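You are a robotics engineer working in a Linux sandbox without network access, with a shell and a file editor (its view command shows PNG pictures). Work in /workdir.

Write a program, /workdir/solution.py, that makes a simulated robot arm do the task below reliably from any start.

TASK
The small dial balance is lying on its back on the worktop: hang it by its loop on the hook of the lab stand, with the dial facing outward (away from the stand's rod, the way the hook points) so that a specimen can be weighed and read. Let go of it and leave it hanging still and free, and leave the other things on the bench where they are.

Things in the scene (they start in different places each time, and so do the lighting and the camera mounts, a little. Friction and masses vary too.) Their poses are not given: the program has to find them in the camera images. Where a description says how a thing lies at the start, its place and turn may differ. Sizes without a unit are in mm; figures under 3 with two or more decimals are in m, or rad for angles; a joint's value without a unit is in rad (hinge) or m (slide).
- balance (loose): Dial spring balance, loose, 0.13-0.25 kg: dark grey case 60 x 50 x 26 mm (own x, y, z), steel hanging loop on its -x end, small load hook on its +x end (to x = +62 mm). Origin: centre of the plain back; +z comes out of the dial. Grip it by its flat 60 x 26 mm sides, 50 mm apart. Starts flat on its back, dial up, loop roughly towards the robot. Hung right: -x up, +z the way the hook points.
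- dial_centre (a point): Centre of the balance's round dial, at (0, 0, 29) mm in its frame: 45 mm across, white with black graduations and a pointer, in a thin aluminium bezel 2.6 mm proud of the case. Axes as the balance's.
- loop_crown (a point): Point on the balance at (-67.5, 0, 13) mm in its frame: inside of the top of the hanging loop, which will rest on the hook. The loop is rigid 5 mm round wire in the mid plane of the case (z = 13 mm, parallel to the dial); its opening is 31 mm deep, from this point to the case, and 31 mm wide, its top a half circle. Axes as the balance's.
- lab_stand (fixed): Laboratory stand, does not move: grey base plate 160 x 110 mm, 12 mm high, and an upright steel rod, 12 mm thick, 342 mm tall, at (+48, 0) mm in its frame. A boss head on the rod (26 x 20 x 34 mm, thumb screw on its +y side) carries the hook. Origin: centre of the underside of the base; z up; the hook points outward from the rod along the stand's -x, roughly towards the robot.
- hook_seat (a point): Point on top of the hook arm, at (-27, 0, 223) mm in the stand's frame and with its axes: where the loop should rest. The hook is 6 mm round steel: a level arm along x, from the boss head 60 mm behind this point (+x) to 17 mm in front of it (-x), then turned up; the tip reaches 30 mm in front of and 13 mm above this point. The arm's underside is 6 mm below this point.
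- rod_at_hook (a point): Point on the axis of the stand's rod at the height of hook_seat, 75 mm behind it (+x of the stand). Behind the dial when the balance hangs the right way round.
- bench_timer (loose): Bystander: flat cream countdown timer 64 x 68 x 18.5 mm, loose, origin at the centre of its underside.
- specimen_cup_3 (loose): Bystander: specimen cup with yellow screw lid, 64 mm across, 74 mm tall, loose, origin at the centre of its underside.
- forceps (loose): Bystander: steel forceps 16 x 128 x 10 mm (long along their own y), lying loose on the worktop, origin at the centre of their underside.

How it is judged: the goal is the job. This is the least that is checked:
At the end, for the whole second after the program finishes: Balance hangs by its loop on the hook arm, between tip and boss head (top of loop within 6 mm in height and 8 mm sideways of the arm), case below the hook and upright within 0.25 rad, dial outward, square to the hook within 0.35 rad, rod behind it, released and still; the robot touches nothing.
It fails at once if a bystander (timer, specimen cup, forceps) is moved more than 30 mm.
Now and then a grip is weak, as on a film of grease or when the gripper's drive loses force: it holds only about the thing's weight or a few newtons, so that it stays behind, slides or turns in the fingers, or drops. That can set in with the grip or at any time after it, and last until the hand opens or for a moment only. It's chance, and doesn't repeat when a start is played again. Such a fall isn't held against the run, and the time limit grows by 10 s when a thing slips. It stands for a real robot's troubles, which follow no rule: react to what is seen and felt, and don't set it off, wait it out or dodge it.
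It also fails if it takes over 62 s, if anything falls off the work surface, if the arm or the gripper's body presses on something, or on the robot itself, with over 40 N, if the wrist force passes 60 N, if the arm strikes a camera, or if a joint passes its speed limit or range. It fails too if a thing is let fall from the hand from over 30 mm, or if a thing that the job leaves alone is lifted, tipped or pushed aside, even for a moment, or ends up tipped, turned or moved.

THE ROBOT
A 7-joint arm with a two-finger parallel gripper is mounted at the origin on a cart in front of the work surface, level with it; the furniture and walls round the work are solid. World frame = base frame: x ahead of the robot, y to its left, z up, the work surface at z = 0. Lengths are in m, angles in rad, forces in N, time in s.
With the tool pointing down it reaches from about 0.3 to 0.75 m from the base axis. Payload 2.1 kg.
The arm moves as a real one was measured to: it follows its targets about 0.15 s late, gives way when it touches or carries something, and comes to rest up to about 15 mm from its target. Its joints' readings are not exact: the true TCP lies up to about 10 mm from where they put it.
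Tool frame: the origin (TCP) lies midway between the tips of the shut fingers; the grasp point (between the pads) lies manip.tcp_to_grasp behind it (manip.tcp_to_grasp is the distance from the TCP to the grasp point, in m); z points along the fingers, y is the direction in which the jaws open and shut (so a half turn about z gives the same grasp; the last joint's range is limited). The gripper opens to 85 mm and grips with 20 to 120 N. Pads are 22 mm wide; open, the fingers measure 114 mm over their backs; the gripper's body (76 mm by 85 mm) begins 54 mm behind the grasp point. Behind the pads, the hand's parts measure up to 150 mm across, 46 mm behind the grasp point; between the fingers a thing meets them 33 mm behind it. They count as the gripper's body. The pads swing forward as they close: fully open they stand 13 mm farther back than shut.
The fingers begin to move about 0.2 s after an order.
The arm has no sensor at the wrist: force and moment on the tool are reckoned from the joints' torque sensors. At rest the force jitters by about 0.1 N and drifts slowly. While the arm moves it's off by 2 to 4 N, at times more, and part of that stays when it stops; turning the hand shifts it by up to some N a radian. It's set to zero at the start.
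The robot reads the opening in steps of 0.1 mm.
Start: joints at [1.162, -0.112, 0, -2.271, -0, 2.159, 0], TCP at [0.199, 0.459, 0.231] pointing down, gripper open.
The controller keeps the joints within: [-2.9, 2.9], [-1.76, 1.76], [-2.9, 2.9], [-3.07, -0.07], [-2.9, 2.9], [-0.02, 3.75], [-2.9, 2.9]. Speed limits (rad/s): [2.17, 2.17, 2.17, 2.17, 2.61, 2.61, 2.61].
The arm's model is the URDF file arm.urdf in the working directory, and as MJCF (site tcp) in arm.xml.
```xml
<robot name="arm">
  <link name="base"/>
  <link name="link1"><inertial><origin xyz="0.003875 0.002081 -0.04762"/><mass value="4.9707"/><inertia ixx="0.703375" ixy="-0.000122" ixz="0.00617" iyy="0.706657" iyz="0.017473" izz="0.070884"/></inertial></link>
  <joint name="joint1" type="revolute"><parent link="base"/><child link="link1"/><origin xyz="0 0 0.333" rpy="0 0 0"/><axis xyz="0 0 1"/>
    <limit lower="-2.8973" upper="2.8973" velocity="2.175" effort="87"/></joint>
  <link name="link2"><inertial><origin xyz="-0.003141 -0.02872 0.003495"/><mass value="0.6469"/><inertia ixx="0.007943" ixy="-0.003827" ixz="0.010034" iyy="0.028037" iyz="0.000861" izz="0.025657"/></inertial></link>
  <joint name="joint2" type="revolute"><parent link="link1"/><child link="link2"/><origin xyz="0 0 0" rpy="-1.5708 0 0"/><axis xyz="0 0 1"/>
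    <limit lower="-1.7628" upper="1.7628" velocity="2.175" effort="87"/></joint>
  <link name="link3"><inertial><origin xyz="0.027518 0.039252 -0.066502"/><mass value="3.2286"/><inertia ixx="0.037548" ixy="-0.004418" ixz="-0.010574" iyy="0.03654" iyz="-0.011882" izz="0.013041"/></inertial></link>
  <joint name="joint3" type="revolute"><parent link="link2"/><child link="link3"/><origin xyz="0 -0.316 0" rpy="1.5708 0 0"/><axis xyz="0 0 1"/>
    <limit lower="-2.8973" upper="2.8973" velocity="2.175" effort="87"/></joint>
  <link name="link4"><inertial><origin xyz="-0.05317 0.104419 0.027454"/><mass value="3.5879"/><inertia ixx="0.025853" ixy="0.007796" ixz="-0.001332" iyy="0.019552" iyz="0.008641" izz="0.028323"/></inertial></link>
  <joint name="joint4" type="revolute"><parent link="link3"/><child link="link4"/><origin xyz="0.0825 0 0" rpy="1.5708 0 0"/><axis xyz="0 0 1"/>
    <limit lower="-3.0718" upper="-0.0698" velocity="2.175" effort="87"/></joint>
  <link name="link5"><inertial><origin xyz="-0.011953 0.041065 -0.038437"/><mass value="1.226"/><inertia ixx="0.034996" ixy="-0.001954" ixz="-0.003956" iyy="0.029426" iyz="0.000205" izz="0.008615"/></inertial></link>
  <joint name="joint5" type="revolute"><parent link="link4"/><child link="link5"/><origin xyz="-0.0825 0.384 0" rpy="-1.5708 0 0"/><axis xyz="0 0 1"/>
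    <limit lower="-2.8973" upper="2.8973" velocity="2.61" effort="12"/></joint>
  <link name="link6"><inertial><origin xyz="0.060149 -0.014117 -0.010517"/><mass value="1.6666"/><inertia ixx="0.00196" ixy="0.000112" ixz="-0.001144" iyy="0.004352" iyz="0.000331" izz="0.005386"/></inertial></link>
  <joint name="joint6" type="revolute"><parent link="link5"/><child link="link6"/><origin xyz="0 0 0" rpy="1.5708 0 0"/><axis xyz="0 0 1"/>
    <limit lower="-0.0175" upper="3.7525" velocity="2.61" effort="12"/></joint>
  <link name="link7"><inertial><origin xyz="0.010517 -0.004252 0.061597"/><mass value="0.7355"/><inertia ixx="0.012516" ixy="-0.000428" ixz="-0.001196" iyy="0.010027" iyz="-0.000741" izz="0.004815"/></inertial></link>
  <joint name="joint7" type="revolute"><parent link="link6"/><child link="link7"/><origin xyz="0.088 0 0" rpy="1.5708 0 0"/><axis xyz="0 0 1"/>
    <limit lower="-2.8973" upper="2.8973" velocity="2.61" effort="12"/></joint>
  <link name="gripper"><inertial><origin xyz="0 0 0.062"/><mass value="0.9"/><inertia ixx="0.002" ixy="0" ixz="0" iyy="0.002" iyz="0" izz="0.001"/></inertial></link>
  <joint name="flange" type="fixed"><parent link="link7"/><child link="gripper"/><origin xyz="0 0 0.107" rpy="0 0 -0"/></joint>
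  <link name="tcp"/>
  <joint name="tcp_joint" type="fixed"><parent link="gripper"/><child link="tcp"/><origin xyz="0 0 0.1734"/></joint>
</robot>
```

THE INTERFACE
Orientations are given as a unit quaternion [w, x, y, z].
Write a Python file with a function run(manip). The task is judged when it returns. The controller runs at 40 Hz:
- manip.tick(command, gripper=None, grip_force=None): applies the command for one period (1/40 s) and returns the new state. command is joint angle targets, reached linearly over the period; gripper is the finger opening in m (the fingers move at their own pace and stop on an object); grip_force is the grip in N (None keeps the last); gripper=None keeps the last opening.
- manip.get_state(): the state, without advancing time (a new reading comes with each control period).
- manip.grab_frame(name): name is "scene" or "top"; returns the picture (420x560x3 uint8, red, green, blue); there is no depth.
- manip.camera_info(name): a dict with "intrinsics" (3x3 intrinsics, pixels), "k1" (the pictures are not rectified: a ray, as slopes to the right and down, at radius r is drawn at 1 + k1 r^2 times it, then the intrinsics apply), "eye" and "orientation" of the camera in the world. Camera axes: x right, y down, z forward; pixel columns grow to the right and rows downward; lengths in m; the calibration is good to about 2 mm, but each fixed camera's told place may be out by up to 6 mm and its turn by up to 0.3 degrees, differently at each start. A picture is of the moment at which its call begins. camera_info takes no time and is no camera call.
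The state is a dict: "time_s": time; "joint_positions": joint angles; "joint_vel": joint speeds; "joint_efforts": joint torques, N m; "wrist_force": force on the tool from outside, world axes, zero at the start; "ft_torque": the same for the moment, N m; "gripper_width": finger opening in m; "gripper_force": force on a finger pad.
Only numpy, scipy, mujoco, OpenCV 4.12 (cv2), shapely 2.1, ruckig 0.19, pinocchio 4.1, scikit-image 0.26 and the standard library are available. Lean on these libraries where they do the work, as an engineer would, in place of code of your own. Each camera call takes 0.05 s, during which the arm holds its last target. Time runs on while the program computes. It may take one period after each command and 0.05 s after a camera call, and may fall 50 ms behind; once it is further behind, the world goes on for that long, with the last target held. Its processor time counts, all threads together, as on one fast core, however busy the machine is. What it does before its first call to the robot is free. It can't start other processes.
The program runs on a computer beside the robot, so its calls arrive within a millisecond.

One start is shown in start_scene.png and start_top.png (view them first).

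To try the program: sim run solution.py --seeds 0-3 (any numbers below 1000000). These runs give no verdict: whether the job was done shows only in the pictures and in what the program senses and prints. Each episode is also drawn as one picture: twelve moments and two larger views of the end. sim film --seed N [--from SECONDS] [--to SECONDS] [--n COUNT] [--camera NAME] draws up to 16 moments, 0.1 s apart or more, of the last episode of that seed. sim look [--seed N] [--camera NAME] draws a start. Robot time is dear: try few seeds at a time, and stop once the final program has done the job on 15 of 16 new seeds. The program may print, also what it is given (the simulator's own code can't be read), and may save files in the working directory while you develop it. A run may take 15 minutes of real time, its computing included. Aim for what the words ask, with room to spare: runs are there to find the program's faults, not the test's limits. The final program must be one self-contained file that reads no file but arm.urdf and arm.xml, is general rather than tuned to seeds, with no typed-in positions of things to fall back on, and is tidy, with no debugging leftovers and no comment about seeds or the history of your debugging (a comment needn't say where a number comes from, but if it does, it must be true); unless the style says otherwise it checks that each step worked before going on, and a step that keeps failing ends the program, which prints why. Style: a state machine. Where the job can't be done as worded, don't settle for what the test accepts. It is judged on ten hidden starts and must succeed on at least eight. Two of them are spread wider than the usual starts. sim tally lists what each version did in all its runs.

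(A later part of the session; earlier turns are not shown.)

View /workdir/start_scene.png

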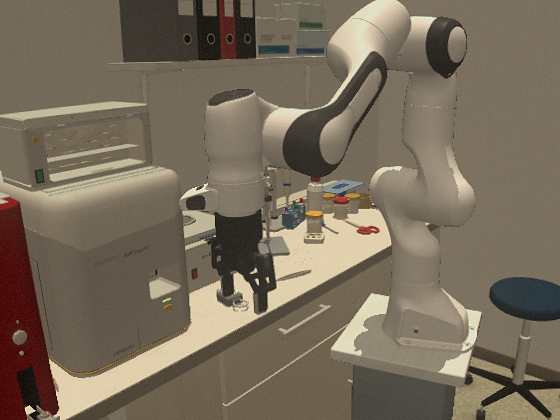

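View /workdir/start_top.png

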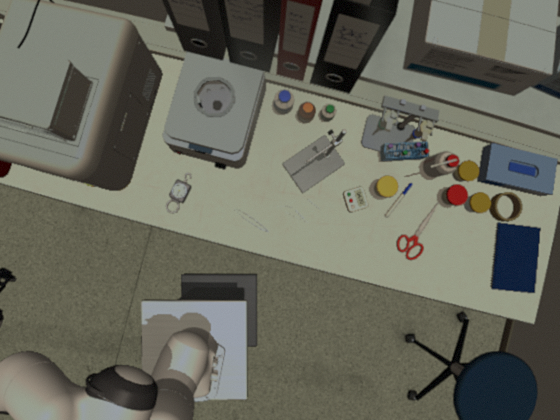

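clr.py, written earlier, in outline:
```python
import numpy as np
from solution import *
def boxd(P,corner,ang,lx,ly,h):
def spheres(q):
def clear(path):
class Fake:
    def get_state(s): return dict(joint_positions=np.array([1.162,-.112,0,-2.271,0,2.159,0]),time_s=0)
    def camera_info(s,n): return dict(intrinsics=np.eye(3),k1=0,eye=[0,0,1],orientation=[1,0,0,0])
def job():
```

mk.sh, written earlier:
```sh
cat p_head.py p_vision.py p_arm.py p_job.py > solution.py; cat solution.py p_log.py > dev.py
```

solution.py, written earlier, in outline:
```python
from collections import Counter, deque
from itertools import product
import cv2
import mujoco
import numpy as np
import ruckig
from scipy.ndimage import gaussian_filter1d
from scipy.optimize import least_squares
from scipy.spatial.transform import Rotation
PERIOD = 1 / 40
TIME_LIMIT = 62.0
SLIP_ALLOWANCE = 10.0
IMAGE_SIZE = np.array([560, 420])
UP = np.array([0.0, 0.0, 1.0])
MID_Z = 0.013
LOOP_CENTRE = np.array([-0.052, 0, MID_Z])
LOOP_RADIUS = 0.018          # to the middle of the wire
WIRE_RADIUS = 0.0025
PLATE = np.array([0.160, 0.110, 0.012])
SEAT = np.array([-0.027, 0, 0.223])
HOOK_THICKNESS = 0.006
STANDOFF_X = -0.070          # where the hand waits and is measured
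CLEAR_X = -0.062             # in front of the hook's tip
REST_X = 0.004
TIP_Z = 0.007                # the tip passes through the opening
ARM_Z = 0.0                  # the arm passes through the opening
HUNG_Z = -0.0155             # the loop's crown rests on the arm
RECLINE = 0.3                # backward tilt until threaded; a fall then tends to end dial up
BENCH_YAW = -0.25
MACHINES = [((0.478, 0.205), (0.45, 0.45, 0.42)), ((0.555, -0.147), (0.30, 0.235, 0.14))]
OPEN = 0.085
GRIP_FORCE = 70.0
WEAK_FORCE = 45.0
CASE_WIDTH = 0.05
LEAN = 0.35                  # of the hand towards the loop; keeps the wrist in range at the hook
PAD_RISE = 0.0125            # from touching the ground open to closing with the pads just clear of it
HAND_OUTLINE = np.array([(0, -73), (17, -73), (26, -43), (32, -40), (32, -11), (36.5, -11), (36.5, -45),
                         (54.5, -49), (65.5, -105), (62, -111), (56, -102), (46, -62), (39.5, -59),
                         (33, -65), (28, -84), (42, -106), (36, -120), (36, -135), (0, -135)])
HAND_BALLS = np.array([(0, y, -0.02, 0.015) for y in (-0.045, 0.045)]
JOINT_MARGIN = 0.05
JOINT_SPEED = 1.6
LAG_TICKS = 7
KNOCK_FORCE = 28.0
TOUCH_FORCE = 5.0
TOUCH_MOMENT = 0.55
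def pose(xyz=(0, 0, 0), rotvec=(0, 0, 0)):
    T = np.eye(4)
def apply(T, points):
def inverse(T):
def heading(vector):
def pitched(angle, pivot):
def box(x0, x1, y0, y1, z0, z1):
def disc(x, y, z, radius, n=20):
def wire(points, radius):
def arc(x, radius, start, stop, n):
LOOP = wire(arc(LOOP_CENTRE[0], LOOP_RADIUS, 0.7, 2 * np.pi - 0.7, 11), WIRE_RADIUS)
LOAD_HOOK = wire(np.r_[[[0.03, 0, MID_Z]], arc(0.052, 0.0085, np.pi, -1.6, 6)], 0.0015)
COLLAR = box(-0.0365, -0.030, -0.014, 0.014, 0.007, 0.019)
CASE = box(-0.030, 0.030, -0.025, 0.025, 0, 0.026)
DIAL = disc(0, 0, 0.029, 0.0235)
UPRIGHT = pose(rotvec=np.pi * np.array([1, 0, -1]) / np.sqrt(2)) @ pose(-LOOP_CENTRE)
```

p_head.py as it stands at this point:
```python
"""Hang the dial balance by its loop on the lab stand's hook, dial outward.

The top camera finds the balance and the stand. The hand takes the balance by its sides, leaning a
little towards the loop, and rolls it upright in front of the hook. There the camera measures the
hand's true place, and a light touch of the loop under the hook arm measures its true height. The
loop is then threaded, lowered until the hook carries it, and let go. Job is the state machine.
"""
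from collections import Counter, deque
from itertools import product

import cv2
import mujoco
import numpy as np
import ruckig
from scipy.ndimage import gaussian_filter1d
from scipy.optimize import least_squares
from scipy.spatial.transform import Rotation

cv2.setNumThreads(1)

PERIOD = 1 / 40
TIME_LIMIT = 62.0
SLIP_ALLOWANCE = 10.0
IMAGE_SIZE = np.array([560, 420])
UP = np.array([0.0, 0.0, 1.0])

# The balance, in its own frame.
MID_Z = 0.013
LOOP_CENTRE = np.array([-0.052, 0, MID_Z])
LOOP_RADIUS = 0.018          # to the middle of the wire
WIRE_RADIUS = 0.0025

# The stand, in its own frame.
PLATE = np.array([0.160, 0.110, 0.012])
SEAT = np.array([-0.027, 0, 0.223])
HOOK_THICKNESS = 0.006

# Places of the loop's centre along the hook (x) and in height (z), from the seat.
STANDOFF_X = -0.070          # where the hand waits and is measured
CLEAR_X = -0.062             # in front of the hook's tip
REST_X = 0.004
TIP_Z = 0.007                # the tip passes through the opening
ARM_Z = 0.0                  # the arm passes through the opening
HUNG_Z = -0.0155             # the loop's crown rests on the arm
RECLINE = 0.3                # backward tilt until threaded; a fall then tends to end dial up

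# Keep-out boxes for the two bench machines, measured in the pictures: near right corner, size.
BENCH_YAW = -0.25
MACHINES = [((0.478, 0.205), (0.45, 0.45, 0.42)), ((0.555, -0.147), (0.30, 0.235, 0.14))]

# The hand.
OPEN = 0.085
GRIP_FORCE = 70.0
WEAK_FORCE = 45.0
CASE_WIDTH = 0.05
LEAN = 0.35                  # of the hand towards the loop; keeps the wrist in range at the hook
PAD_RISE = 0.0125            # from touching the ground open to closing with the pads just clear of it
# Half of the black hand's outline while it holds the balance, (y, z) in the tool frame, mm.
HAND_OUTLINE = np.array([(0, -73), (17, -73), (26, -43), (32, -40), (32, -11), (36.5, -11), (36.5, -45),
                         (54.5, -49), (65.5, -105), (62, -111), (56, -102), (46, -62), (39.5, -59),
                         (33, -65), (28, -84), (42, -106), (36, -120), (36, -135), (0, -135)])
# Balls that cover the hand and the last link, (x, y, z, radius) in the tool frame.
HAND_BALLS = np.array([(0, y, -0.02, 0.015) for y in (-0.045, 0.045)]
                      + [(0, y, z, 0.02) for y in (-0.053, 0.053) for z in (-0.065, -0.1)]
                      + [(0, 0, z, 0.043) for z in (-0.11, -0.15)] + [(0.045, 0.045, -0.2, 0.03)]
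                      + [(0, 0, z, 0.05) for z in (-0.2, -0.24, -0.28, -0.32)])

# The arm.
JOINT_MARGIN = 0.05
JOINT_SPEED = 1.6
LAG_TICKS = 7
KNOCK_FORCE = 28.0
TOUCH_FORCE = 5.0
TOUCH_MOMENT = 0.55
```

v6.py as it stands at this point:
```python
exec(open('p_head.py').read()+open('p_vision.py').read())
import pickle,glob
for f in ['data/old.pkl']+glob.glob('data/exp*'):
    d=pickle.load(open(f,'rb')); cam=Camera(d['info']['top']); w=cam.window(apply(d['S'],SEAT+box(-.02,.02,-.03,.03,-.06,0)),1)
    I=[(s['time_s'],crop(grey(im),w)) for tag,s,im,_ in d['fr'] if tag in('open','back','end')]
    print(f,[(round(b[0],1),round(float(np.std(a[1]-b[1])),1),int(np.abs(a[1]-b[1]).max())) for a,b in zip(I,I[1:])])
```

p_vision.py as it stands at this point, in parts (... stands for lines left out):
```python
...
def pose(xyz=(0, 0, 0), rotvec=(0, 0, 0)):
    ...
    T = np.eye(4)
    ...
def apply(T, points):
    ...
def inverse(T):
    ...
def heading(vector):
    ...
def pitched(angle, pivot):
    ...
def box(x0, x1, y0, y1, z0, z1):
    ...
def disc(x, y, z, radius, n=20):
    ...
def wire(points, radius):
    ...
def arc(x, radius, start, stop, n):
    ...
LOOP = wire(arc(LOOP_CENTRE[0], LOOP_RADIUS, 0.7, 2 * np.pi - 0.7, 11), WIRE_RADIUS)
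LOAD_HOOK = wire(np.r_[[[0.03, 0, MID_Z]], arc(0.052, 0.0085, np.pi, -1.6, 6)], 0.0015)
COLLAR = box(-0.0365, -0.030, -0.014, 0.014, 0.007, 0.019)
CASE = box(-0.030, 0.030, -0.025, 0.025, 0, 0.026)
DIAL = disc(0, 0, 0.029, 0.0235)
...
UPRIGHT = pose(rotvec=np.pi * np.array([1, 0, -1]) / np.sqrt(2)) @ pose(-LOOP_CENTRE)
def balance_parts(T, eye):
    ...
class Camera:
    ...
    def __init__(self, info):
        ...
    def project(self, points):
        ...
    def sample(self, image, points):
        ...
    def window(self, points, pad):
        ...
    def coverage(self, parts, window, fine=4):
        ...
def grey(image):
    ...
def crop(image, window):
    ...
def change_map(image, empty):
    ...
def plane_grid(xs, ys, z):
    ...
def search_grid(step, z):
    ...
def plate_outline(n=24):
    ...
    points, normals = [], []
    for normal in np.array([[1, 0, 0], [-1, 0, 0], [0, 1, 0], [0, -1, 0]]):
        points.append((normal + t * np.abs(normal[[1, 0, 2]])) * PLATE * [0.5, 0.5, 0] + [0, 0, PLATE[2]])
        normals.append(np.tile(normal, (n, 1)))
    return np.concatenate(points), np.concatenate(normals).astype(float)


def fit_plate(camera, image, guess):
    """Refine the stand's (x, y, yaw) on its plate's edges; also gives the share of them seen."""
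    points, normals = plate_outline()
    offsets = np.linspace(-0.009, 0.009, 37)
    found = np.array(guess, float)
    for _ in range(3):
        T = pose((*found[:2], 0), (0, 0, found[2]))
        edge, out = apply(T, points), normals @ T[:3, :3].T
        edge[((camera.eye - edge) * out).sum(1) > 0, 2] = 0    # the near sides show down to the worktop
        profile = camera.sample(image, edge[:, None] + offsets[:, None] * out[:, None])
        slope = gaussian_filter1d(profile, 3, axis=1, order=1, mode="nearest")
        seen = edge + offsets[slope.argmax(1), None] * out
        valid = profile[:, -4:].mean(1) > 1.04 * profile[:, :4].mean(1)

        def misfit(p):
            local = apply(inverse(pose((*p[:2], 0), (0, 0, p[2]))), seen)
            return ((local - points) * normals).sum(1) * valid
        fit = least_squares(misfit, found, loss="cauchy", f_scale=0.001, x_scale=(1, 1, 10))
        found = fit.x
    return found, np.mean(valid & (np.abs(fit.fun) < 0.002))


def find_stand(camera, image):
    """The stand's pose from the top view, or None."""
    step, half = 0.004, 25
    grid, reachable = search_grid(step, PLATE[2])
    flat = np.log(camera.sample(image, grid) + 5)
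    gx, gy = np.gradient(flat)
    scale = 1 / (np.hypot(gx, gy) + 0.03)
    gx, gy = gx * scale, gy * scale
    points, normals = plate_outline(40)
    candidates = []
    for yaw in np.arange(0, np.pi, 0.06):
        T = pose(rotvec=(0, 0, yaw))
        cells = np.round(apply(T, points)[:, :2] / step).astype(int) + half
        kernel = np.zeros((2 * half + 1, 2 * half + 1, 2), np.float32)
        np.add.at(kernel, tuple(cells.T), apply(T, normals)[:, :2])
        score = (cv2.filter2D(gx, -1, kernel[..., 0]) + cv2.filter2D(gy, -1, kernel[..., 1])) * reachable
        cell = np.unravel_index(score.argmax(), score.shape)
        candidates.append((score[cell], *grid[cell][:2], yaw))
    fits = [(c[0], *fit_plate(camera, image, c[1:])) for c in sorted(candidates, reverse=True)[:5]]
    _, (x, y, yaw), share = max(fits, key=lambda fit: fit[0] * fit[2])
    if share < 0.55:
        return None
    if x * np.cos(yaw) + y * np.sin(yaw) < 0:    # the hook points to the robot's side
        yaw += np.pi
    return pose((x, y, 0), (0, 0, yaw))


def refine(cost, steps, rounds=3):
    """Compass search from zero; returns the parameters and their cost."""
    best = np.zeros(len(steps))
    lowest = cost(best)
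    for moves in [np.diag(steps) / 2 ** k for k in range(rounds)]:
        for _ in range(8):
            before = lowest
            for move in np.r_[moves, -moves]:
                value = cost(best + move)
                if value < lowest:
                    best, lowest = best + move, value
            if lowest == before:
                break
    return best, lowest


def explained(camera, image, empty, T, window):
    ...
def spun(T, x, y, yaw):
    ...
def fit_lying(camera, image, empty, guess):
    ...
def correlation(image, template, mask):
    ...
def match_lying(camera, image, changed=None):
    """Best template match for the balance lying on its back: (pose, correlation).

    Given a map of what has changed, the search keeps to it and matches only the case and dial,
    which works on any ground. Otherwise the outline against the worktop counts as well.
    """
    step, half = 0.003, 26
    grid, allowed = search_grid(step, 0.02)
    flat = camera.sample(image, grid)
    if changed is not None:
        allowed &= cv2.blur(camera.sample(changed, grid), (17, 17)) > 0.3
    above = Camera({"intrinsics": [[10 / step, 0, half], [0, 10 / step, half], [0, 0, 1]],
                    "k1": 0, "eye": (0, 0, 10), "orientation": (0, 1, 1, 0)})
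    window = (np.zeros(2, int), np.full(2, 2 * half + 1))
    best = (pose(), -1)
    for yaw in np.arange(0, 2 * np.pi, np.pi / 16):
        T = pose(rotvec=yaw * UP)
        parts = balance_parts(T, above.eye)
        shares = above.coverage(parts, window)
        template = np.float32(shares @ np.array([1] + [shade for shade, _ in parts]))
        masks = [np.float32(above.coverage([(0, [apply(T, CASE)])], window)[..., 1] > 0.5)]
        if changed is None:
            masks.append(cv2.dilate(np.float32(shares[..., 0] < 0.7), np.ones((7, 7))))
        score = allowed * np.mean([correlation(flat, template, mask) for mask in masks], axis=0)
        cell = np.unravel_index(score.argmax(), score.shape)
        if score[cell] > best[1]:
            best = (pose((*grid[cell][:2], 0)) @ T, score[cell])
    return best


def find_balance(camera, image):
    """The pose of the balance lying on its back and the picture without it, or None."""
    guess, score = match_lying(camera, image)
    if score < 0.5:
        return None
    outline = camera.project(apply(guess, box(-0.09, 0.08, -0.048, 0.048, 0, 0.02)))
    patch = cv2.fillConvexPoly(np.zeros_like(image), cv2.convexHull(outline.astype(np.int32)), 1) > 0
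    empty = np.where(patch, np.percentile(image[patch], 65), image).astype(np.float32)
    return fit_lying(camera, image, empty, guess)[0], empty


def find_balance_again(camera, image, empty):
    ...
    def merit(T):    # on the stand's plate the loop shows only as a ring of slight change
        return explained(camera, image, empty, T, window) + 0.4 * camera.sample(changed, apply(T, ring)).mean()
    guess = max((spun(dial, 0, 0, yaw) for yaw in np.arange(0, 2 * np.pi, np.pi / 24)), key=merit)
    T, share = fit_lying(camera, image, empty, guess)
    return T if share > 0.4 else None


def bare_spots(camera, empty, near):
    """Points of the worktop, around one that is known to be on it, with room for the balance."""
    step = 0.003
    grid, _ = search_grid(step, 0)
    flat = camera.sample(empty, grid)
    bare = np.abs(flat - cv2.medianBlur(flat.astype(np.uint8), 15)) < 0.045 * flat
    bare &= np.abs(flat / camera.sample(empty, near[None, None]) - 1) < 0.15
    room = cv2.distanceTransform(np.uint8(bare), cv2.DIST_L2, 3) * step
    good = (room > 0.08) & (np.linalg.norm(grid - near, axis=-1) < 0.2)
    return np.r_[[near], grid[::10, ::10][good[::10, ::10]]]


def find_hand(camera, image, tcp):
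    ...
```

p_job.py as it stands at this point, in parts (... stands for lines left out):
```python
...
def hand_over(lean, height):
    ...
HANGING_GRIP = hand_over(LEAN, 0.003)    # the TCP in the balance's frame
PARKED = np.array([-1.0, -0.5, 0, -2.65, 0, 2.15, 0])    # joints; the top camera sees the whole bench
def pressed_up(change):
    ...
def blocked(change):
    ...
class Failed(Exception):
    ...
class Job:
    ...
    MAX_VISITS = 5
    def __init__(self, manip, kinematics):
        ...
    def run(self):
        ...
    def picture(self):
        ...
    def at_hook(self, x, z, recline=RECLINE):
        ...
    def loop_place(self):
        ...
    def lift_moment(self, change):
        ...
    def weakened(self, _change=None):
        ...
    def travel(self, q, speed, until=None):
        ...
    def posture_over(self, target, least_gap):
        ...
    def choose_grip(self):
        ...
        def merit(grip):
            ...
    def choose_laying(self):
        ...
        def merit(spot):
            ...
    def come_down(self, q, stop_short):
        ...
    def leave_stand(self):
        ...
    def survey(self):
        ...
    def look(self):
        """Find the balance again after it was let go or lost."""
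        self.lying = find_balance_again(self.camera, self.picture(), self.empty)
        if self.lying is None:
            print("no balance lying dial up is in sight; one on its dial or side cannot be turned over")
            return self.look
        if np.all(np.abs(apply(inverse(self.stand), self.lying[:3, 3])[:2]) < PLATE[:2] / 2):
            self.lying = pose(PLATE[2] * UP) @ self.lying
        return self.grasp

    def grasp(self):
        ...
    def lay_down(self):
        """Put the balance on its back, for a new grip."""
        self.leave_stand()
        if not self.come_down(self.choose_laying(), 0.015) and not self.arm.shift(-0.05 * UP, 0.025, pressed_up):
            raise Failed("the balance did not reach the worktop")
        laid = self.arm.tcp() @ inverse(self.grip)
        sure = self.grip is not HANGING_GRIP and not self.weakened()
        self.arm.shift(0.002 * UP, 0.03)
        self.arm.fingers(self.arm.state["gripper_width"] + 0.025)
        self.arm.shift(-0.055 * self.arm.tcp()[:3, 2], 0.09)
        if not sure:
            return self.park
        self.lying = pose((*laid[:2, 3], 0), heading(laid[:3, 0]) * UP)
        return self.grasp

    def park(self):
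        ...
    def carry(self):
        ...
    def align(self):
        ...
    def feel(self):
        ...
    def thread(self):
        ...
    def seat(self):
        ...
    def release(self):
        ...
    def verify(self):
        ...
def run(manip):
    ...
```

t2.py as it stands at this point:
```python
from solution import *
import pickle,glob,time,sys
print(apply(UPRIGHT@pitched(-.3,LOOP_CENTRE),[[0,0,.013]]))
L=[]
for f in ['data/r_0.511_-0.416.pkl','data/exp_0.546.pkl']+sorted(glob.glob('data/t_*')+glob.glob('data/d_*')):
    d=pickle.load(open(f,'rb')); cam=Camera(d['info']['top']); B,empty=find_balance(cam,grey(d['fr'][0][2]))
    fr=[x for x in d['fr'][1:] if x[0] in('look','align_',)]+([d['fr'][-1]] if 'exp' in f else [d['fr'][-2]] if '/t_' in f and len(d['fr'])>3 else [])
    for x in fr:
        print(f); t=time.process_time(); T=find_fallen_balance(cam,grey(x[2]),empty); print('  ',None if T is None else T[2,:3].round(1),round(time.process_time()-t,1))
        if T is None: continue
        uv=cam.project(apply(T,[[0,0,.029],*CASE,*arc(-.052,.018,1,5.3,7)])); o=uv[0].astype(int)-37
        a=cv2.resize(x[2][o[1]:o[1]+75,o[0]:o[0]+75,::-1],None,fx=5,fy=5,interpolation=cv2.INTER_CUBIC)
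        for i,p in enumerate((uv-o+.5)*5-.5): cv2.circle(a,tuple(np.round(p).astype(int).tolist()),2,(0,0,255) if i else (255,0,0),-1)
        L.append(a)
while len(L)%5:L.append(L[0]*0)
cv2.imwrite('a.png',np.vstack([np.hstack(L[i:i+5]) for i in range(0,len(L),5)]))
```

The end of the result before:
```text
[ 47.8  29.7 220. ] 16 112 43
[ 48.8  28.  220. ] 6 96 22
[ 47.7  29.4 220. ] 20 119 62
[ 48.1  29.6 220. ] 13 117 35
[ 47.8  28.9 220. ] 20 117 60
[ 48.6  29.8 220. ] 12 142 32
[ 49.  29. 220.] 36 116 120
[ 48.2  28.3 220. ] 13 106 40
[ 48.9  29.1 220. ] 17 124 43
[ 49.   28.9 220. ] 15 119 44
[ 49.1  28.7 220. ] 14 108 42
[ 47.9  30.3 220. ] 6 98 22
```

```bash
cd /workdir; python3 - <<'E'
s=open('p_head.py').read()
s=s.replace("HOOK_THICKNESS = 0.006\n","HOOK_THICKNESS = 0.006\nTHUMB_SCREW = np.array([0.048, 0.029, 0.22])    # its black knob, measured in the pictures\n")
open('p_head.py','w').write(s)
s=open('p_vision.py').read()
a=s.index("def fit_plate("); b=s.index("def find_stand(")
s=s[:a]+'''def fit_plate(camera, image, T):
    """Refine the stand's pose on its plate's edges: (pose, share of the edges seen).

    Shadows widen the plate, so its size is left free and its place is only rough.
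    """
    points, normals = plate_outline()
    offsets = np.linspace(-0.012, 0.014, 53)
    for _ in range(2):
        edge, out = apply(T, points), normals @ T[:3, :3].T
        profile = camera.sample(image, edge[:, None] + offsets[:, None] * out[:, None])
        slope = gaussian_filter1d(profile, 3, axis=1, order=1, mode="nearest")
        seen = points + offsets[slope.argmax(1), None] * normals
        valid = profile[:, -4:].mean(1) > 1.04 * profile[:, :4].mean(1)

        def misfit(p):
            local = apply(inverse(pose((*p[:2], 0), p[2] * UP)), seen)
            return (((local - points) * normals).sum(1) - np.abs(normals[:, :2]) @ p[3:]) * valid
        fit = least_squares(misfit, np.zeros(5), loss="cauchy", f_scale=0.001, x_scale=(1, 1, 10, 1, 1))
        T = T @ pose((*fit.x[:2], 0), fit.x[2] * UP)
    return T, np.mean(valid & (np.abs(fit.fun) < 0.002))


def pin_on_thumb_screw(camera, image, T):
    """Shift the stand's pose onto the black knob of its thumb screw; None if there is no knob."""
    span_of_search = np.linspace(-0.018, 0.018, 37)
    shifts = plane_grid(span_of_search, span_of_search, 0)
    view = camera.sample(image, apply(T, THUMB_SCREW + shifts))
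    plate = np.median(camera.sample(image, apply(T, plane_grid(span_of_search, span_of_search, PLATE[2]))))
    near = np.linalg.norm(shifts, axis=-1) < 0.011
    darkest = np.where(near, view, np.inf).argmin()
    black = view.flat[darkest]
    if black > 0.45 * plate:
        return None
    weights = np.maximum(black + 0.25 * (plate - black) - view, 0)
    blobs = cv2.connectedComponents(np.uint8(weights > 0))[1]
    weights *= blobs == blobs.flat[darkest]
    return T @ pose(np.average(shifts.reshape(-1, 3), axis=0, weights=weights.ravel()))


'''.replace("span_of_search","steps")+s[b:]
a=s.index("        candidates.append((score[cell]"); b=s.index("def refine(")
s=s[:a]+'''        place = grid[cell] * (1, 1, 0)
        outward = place @ T[:3, 0] > 0    # the hook points to the robot's side
        candidates.append((score[cell], pose(place, (yaw if outward else yaw + np.pi) * UP)))
    best, top_merit = None, 0
    for score, guess in sorted(candidates, key=lambda c: -c[0])[:8]:
        T, share = fit_plate(camera, image, guess)
        T = pin_on_thumb_screw(camera, image, T)
        if T is not None and share > 0.5 and score * share > top_merit:
            best, top_merit = T, score * share
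    return best


'''+s[b:]
s=s.replace('''        score = allowed * np.mean([correlation(flat, template, mask) for mask in masks], axis=0)
''','''        score = allowed * np.mean([correlation(flat, template, mask) for mask in masks], axis=0)
        if changed is None:
            score *= grid @ T[:3, 0] > 0
''').replace("which works on any ground. Otherwise the outline against the worktop counts as well.","which works on any ground. Otherwise the balance lies as at the start, on the worktop with its\n    loop to the robot's side, and its outline counts as well.")
a=s.index("def find_balance("); b=s.index("def bare_spots(")
s=s[:a]+'''def painted_over(camera, image, points):
    """The picture with the ground's own shade in place of what lies within the points."""
    outline = cv2.convexHull(camera.project(points).astype(np.int32))
    patch = cv2.fillConvexPoly(np.zeros_like(image), outline, 1) > 0
    return np.float32(np.where(patch, np.percentile(image[patch], 65), image))


def find_balance(camera, image):
    """The pose of the balance at the start and the picture without it, or None."""
    guess, score = match_lying(camera, image)
    if score < 0.5:
        return None
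    empty = painted_over(camera, image, apply(guess, box(-0.09, 0.08, -0.048, 0.048, 0, 0.02)))
    return fit_lying(camera, image, empty, guess)[0], empty


def find_balance_again(camera, image, empty, last):
    """The pose of the balance lying dial up on any ground, or None; last is where it last lay."""
    dial, score = match_lying(camera, image, change_map(image, empty))
    if score < 0.65:
        return None
    around = apply(dial, disc(0, 0, MID_Z, 0.078))
    window = camera.window(around, 3)
    ring = arc(LOOP_CENTRE[0], LOOP_RADIUS, 1, 2 * np.pi - 1, 24)[None]
    stayed = np.linalg.norm(dial[:2, 3] - last[:2, 3]) < 0.025

    def fit_on(ground):
        changed = change_map(image, ground)

        def merit(T):    # on the stand's plate the loop shows only as a ring of slight change
            return (explained(camera, image, ground, T, window) + 0.4 * camera.sample(changed, apply(T, ring)).mean()
                    + 0.2 * stayed * T[:3, 0] @ last[:3, 0])
        guess = max((spun(dial, 0, 0, yaw) for yaw in np.arange(0, 2 * np.pi, np.pi / 24)), key=merit)
        return fit_lying(camera, image, ground, guess)
    T, share = fit_on(empty)
    if share < 0.55:    # the arm's shadow has moved since the start
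        T, share = max((T, share), fit_on(painted_over(camera, image, around)), key=lambda fit: fit[1])
    return T if share > 0.4 or score > 0.75 else None


'''+s[b:]
open('p_vision.py','w').write(s)
s=open('p_job.py').read()
s=s.replace('''        self.lying = find_balance_again(self.camera, self.picture(), self.empty)
        if self.lying is None:''','''        found = find_balance_again(self.camera, self.picture(), self.empty, self.lying)
        if found is None:''').replace('''        if np.all(np.abs(apply(inverse(self.stand), self.lying[:3, 3])[:2]) < PLATE[:2] / 2):
            self.lying = pose(PLATE[2] * UP) @ self.lying
''','''        on_plate = np.all(np.abs(apply(inverse(self.stand), found[:3, 3])[:2]) < PLATE[:2] / 2)
        self.lying = pose(on_plate * PLATE[2] * UP) @ found
''')
s=s.replace('''        if not sure:
            return self.park
        self.lying = pose((*laid[:2, 3], 0), heading(laid[:3, 0]) * UP)
        return self.grasp''','''        self.lying = pose((*laid[:2, 3], 0), heading(laid[:3, 0]) * UP)
        return self.grasp if sure else self.park''')
open('p_job.py','w').write(s)
E
sh mk.sh; OMP_NUM_THREADS=1 python3 t8.py
```

View /workdir/a.png

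View /workdir/b.png

```text
93 94 
 [[ 0.488 -0.436 -1.052  0.447 -0.256 -0.725  0.631]
 [ 0.505 -0.421 -1.045  0.452 -0.227 -0.63   0.705]
 [ 0.546 -0.344 -0.804  0.491  0.011  0.181  0.831]
 [ 0.591 -0.27  -0.559  0.541  0.093  0.815  0.894]
 [ 0.614 -0.235 -0.526  0.562  0.114  0.982  0.913]]
```

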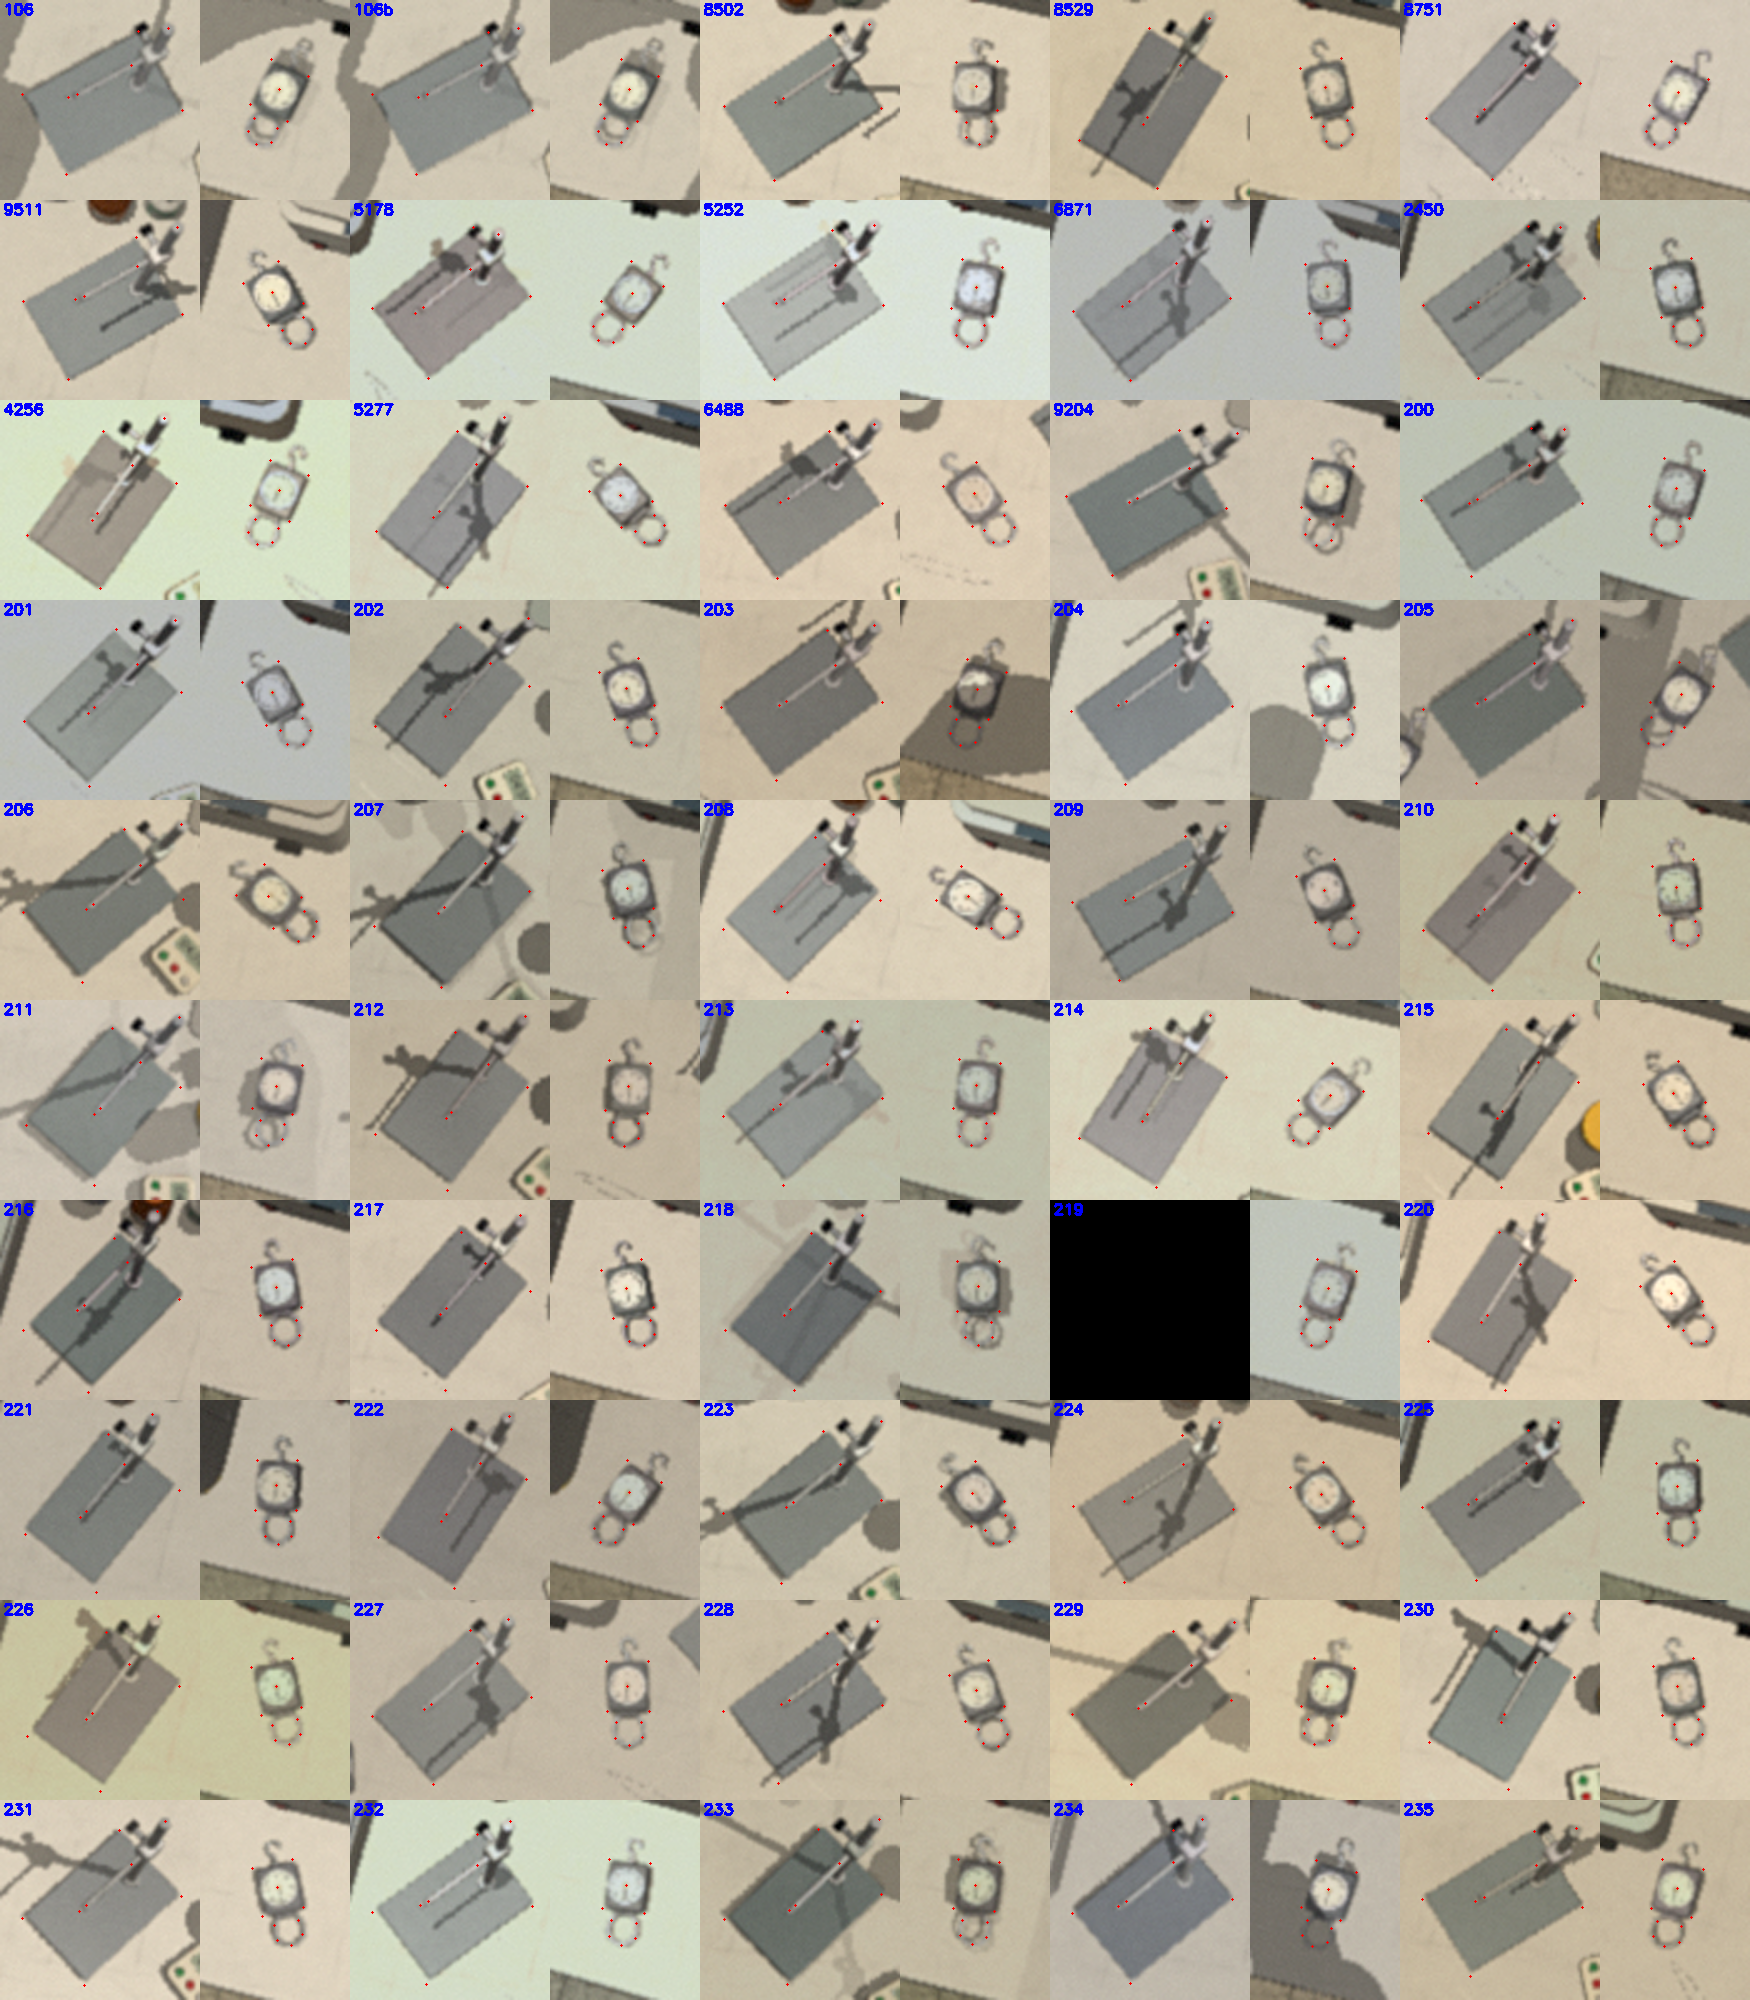

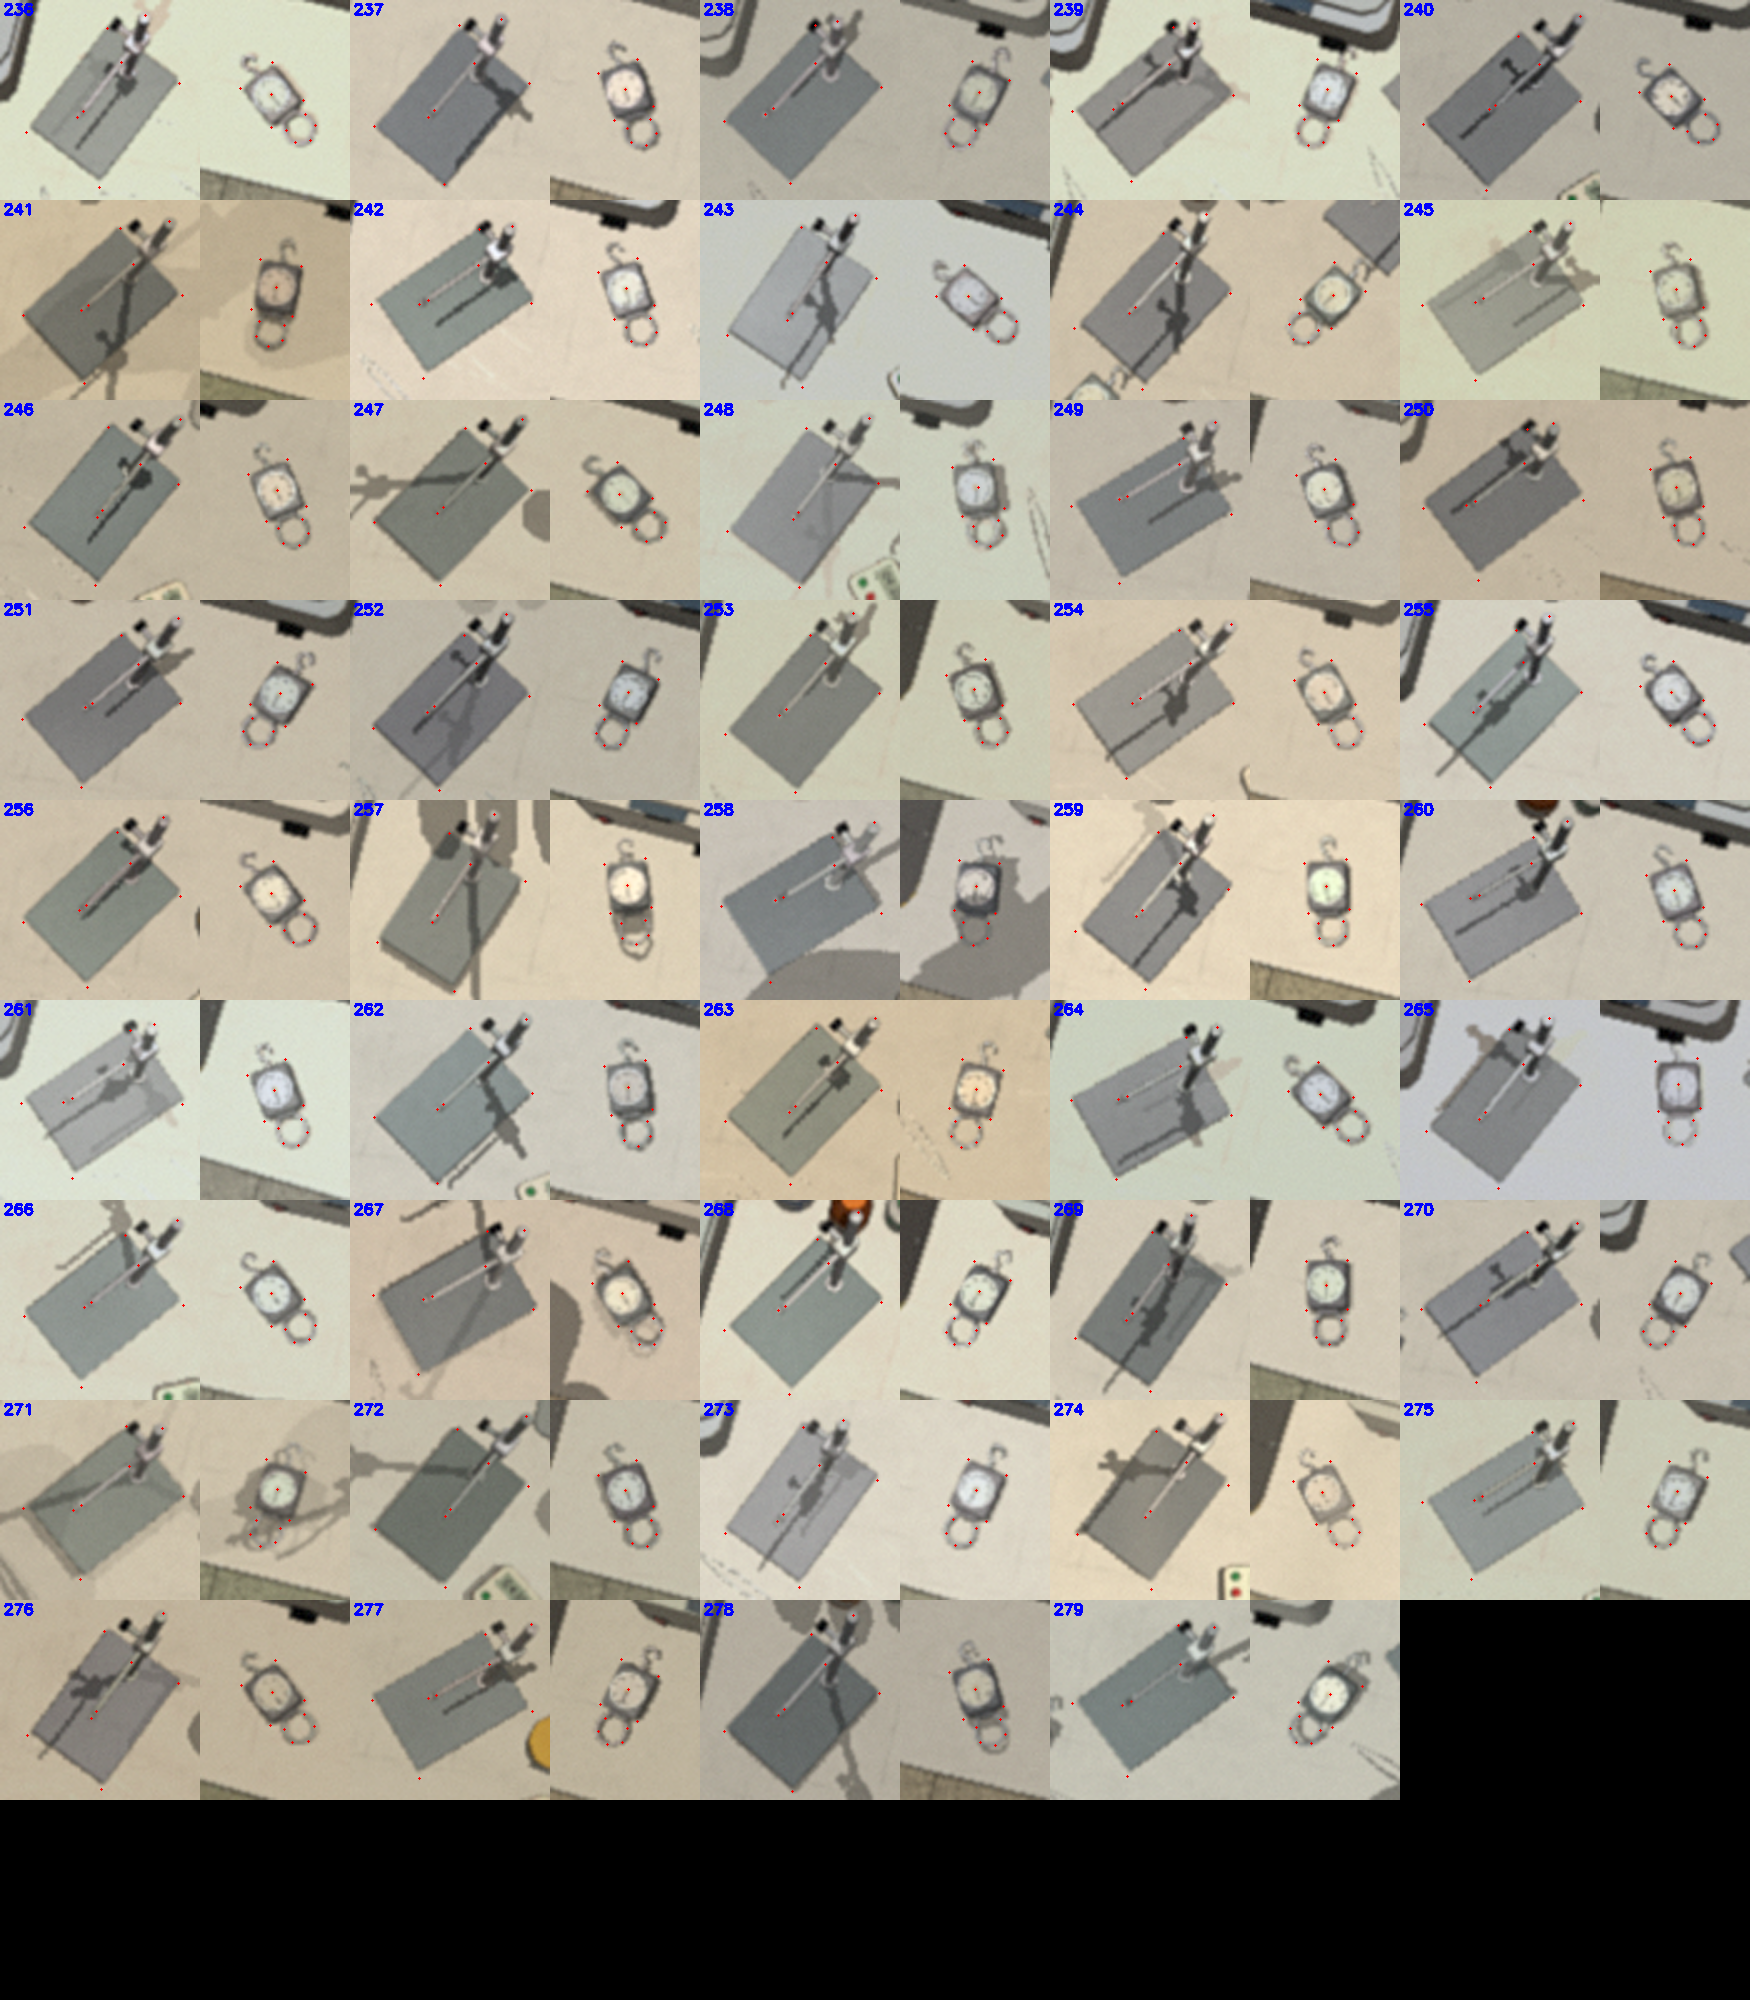

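```bash
cd /workdir; python3 - <<'E'
s=open('p_vision.py').read()
s=s.replace("if black > 0.45 * plate:","if black > 0.65 * plate:")
open('p_vision.py','w').write(s)
E
sh mk.sh; OMP_NUM_THREADS=1 python3 t8.py; cat > t10.py <<'E'
from clr import *
import pickle,glob,t8
np.set_printoptions(precision=2,suppress=True,linewidth=200)
D=pickle.load(open('det.pkl','rb')); st=[];W=[]
for (n,S,B,sc),(_,c,im) in zip(D,t8.items):
    cam=Camera(c); g=grey(im); k=np.linspace(-.006,.006,13); T,sh=fit_plate(cam,g,S)
    st.append((round(float(cam.sample(g,apply(S,THUMB_SCREW+plane_grid(k,k,0))).min()/np.median(cam.sample(g,apply(S,plane_grid(3*k,3*k,.012))))),2),round(float(sh),2),n))
    j=job(); j.stand=S; j.workcell=Workcell(K,S); j.lying=B
    try:
        j.grip,q=j.choose_grip(); rel=j.grip is not HANGING_GRIP; j.come_down(q,.008); j.arm.goal=j.paths[-1][0]; j.grip=HANGING_GRIP; j.arm.holding=True; j.carry()
        gp=[int(1e3*min(j.workcell.arm_gap(q) for q in p)) for p in j.paths]; off=heading(-j.hang_turn[:3,2])-heading(S[:3,0]); W.append(abs(off))
        if rel or min(gp)<15: print(n,S[:2,3],round(heading(S[:3,0]),2),B[:2,3],round(heading(B[:3,0]),2),rel,gp)
    except Failed as e: print(n,e)
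print(sorted(st)[-5:],sorted(st,key=lambda x:x[1])[:5],np.percentile(W,[50,90,100]))
import solution
mm=cv2.minMaxLoc; sc=[]
def spy(x): r=mm(x); sc.append(round(r[1],2)); return r
cv2.minMaxLoc=spy
for f in sorted(glob.glob('data/[dru]_*')):
    d=pickle.load(open(f,'rb')); cam=Camera(d['info']['top'])
    for tag,s,im,G in d['fr']:
        if tag=='align': find_hand(cam,grey(im),K.tcp(s['joint_positions']))
print(sorted(sc))
for f in sorted(glob.glob('data/[dtu]_*')+['data/r_0.511_-0.416.pkl']):
    d=pickle.load(open(f,'rb')); cam=Camera(d['info']['top']); B,e=find_balance(cam,grey(d['fr'][0][2]))
    for x in d['fr'][1:]:
        if x[0]=='look':
            T=find_balance_again(cam,grey(x[2]),e,B); print(f,None if T is None else (T[:2,3].round(3),round(heading(T[:3,0]),2)))
for (n,S,B,_),(_,c,im) in zip(D,t8.items):
    cam=Camera(c); g=grey(im); B,e=find_balance(cam,g); T=find_balance_again(cam,g,e,B)
    if T is None or np.linalg.norm(T[:2,3]-B[:2,3])>.004 or T[:3,0]@B[:3,0]<.98: print('again',n,None if T is None else (T[:2,3]-B[:2,3],heading(T[:3,0])-heading(B[:3,0])))
E
OMP_NUM_THREADS=1 python3 t10.py
```

```text
94 94 
 [[ 0.488 -0.436 -1.052  0.447 -0.256 -0.725  0.631]
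 [ 0.505 -0.421 -1.045  0.452 -0.227 -0.628  0.705]
 [ 0.546 -0.342 -0.803  0.491  0.006  0.174  0.83 ]
 [ 0.59  -0.264 -0.556  0.541  0.093  0.813  0.894]
 [ 0.614 -0.235 -0.526  0.562  0.114  0.982  0.913]]
9511 [ 0.59 -0.34] -1.05 [0.54 0.1 ] 0.56 True [27, 27, 27]
208 the hand cannot reach the balance where it lies
[(0.4, 0.86, '220'), (0.4, 0.88, '245'), (0.4, 0.9, '273'), (0.41, 0.88, '261'), (0.53, 0.91, '219')] [(0.05, 0.73, '230'), (0.09, 0.73, '265'), (0.32, 0.75, '226'), (0.11, 0.76, '106'), (0.15, 0.76, '258')] [0.   0.13 0.15]
[0.92, 0.93, 0.93, 0.93, 0.93, 0.93, 0.93, 0.94, 0.94, 0.94, 0.94, 0.94, 0.94, 0.94, 0.95, 0.95, 0.95, 0.95]
data/d_0.488_-0.257.pkl (array([ 0.44, -0.23]), np.float64(1.85))
data/d_0.533_-0.274.pkl (array([ 0.52, -0.25]), np.float64(2.12))
data/d_0.543_-0.302.pkl (array([ 0.47, -0.06]), np.float64(1.22))
data/d_0.545_-0.360.pkl None
data/d_0.559_-0.343.pkl (array([ 0.47, -0.06]), np.float64(1.21))
data/d_0.563_-0.364.pkl None
data/r_0.511_-0.416.pkl (array([ 0.47, -0.  ]), np.float64(-0.23))
data/t_0.546_-0.340.pkl (array([0.49, 0.05]), np.float64(0.18))
data/u_0.564_-0.306.pkl None
```

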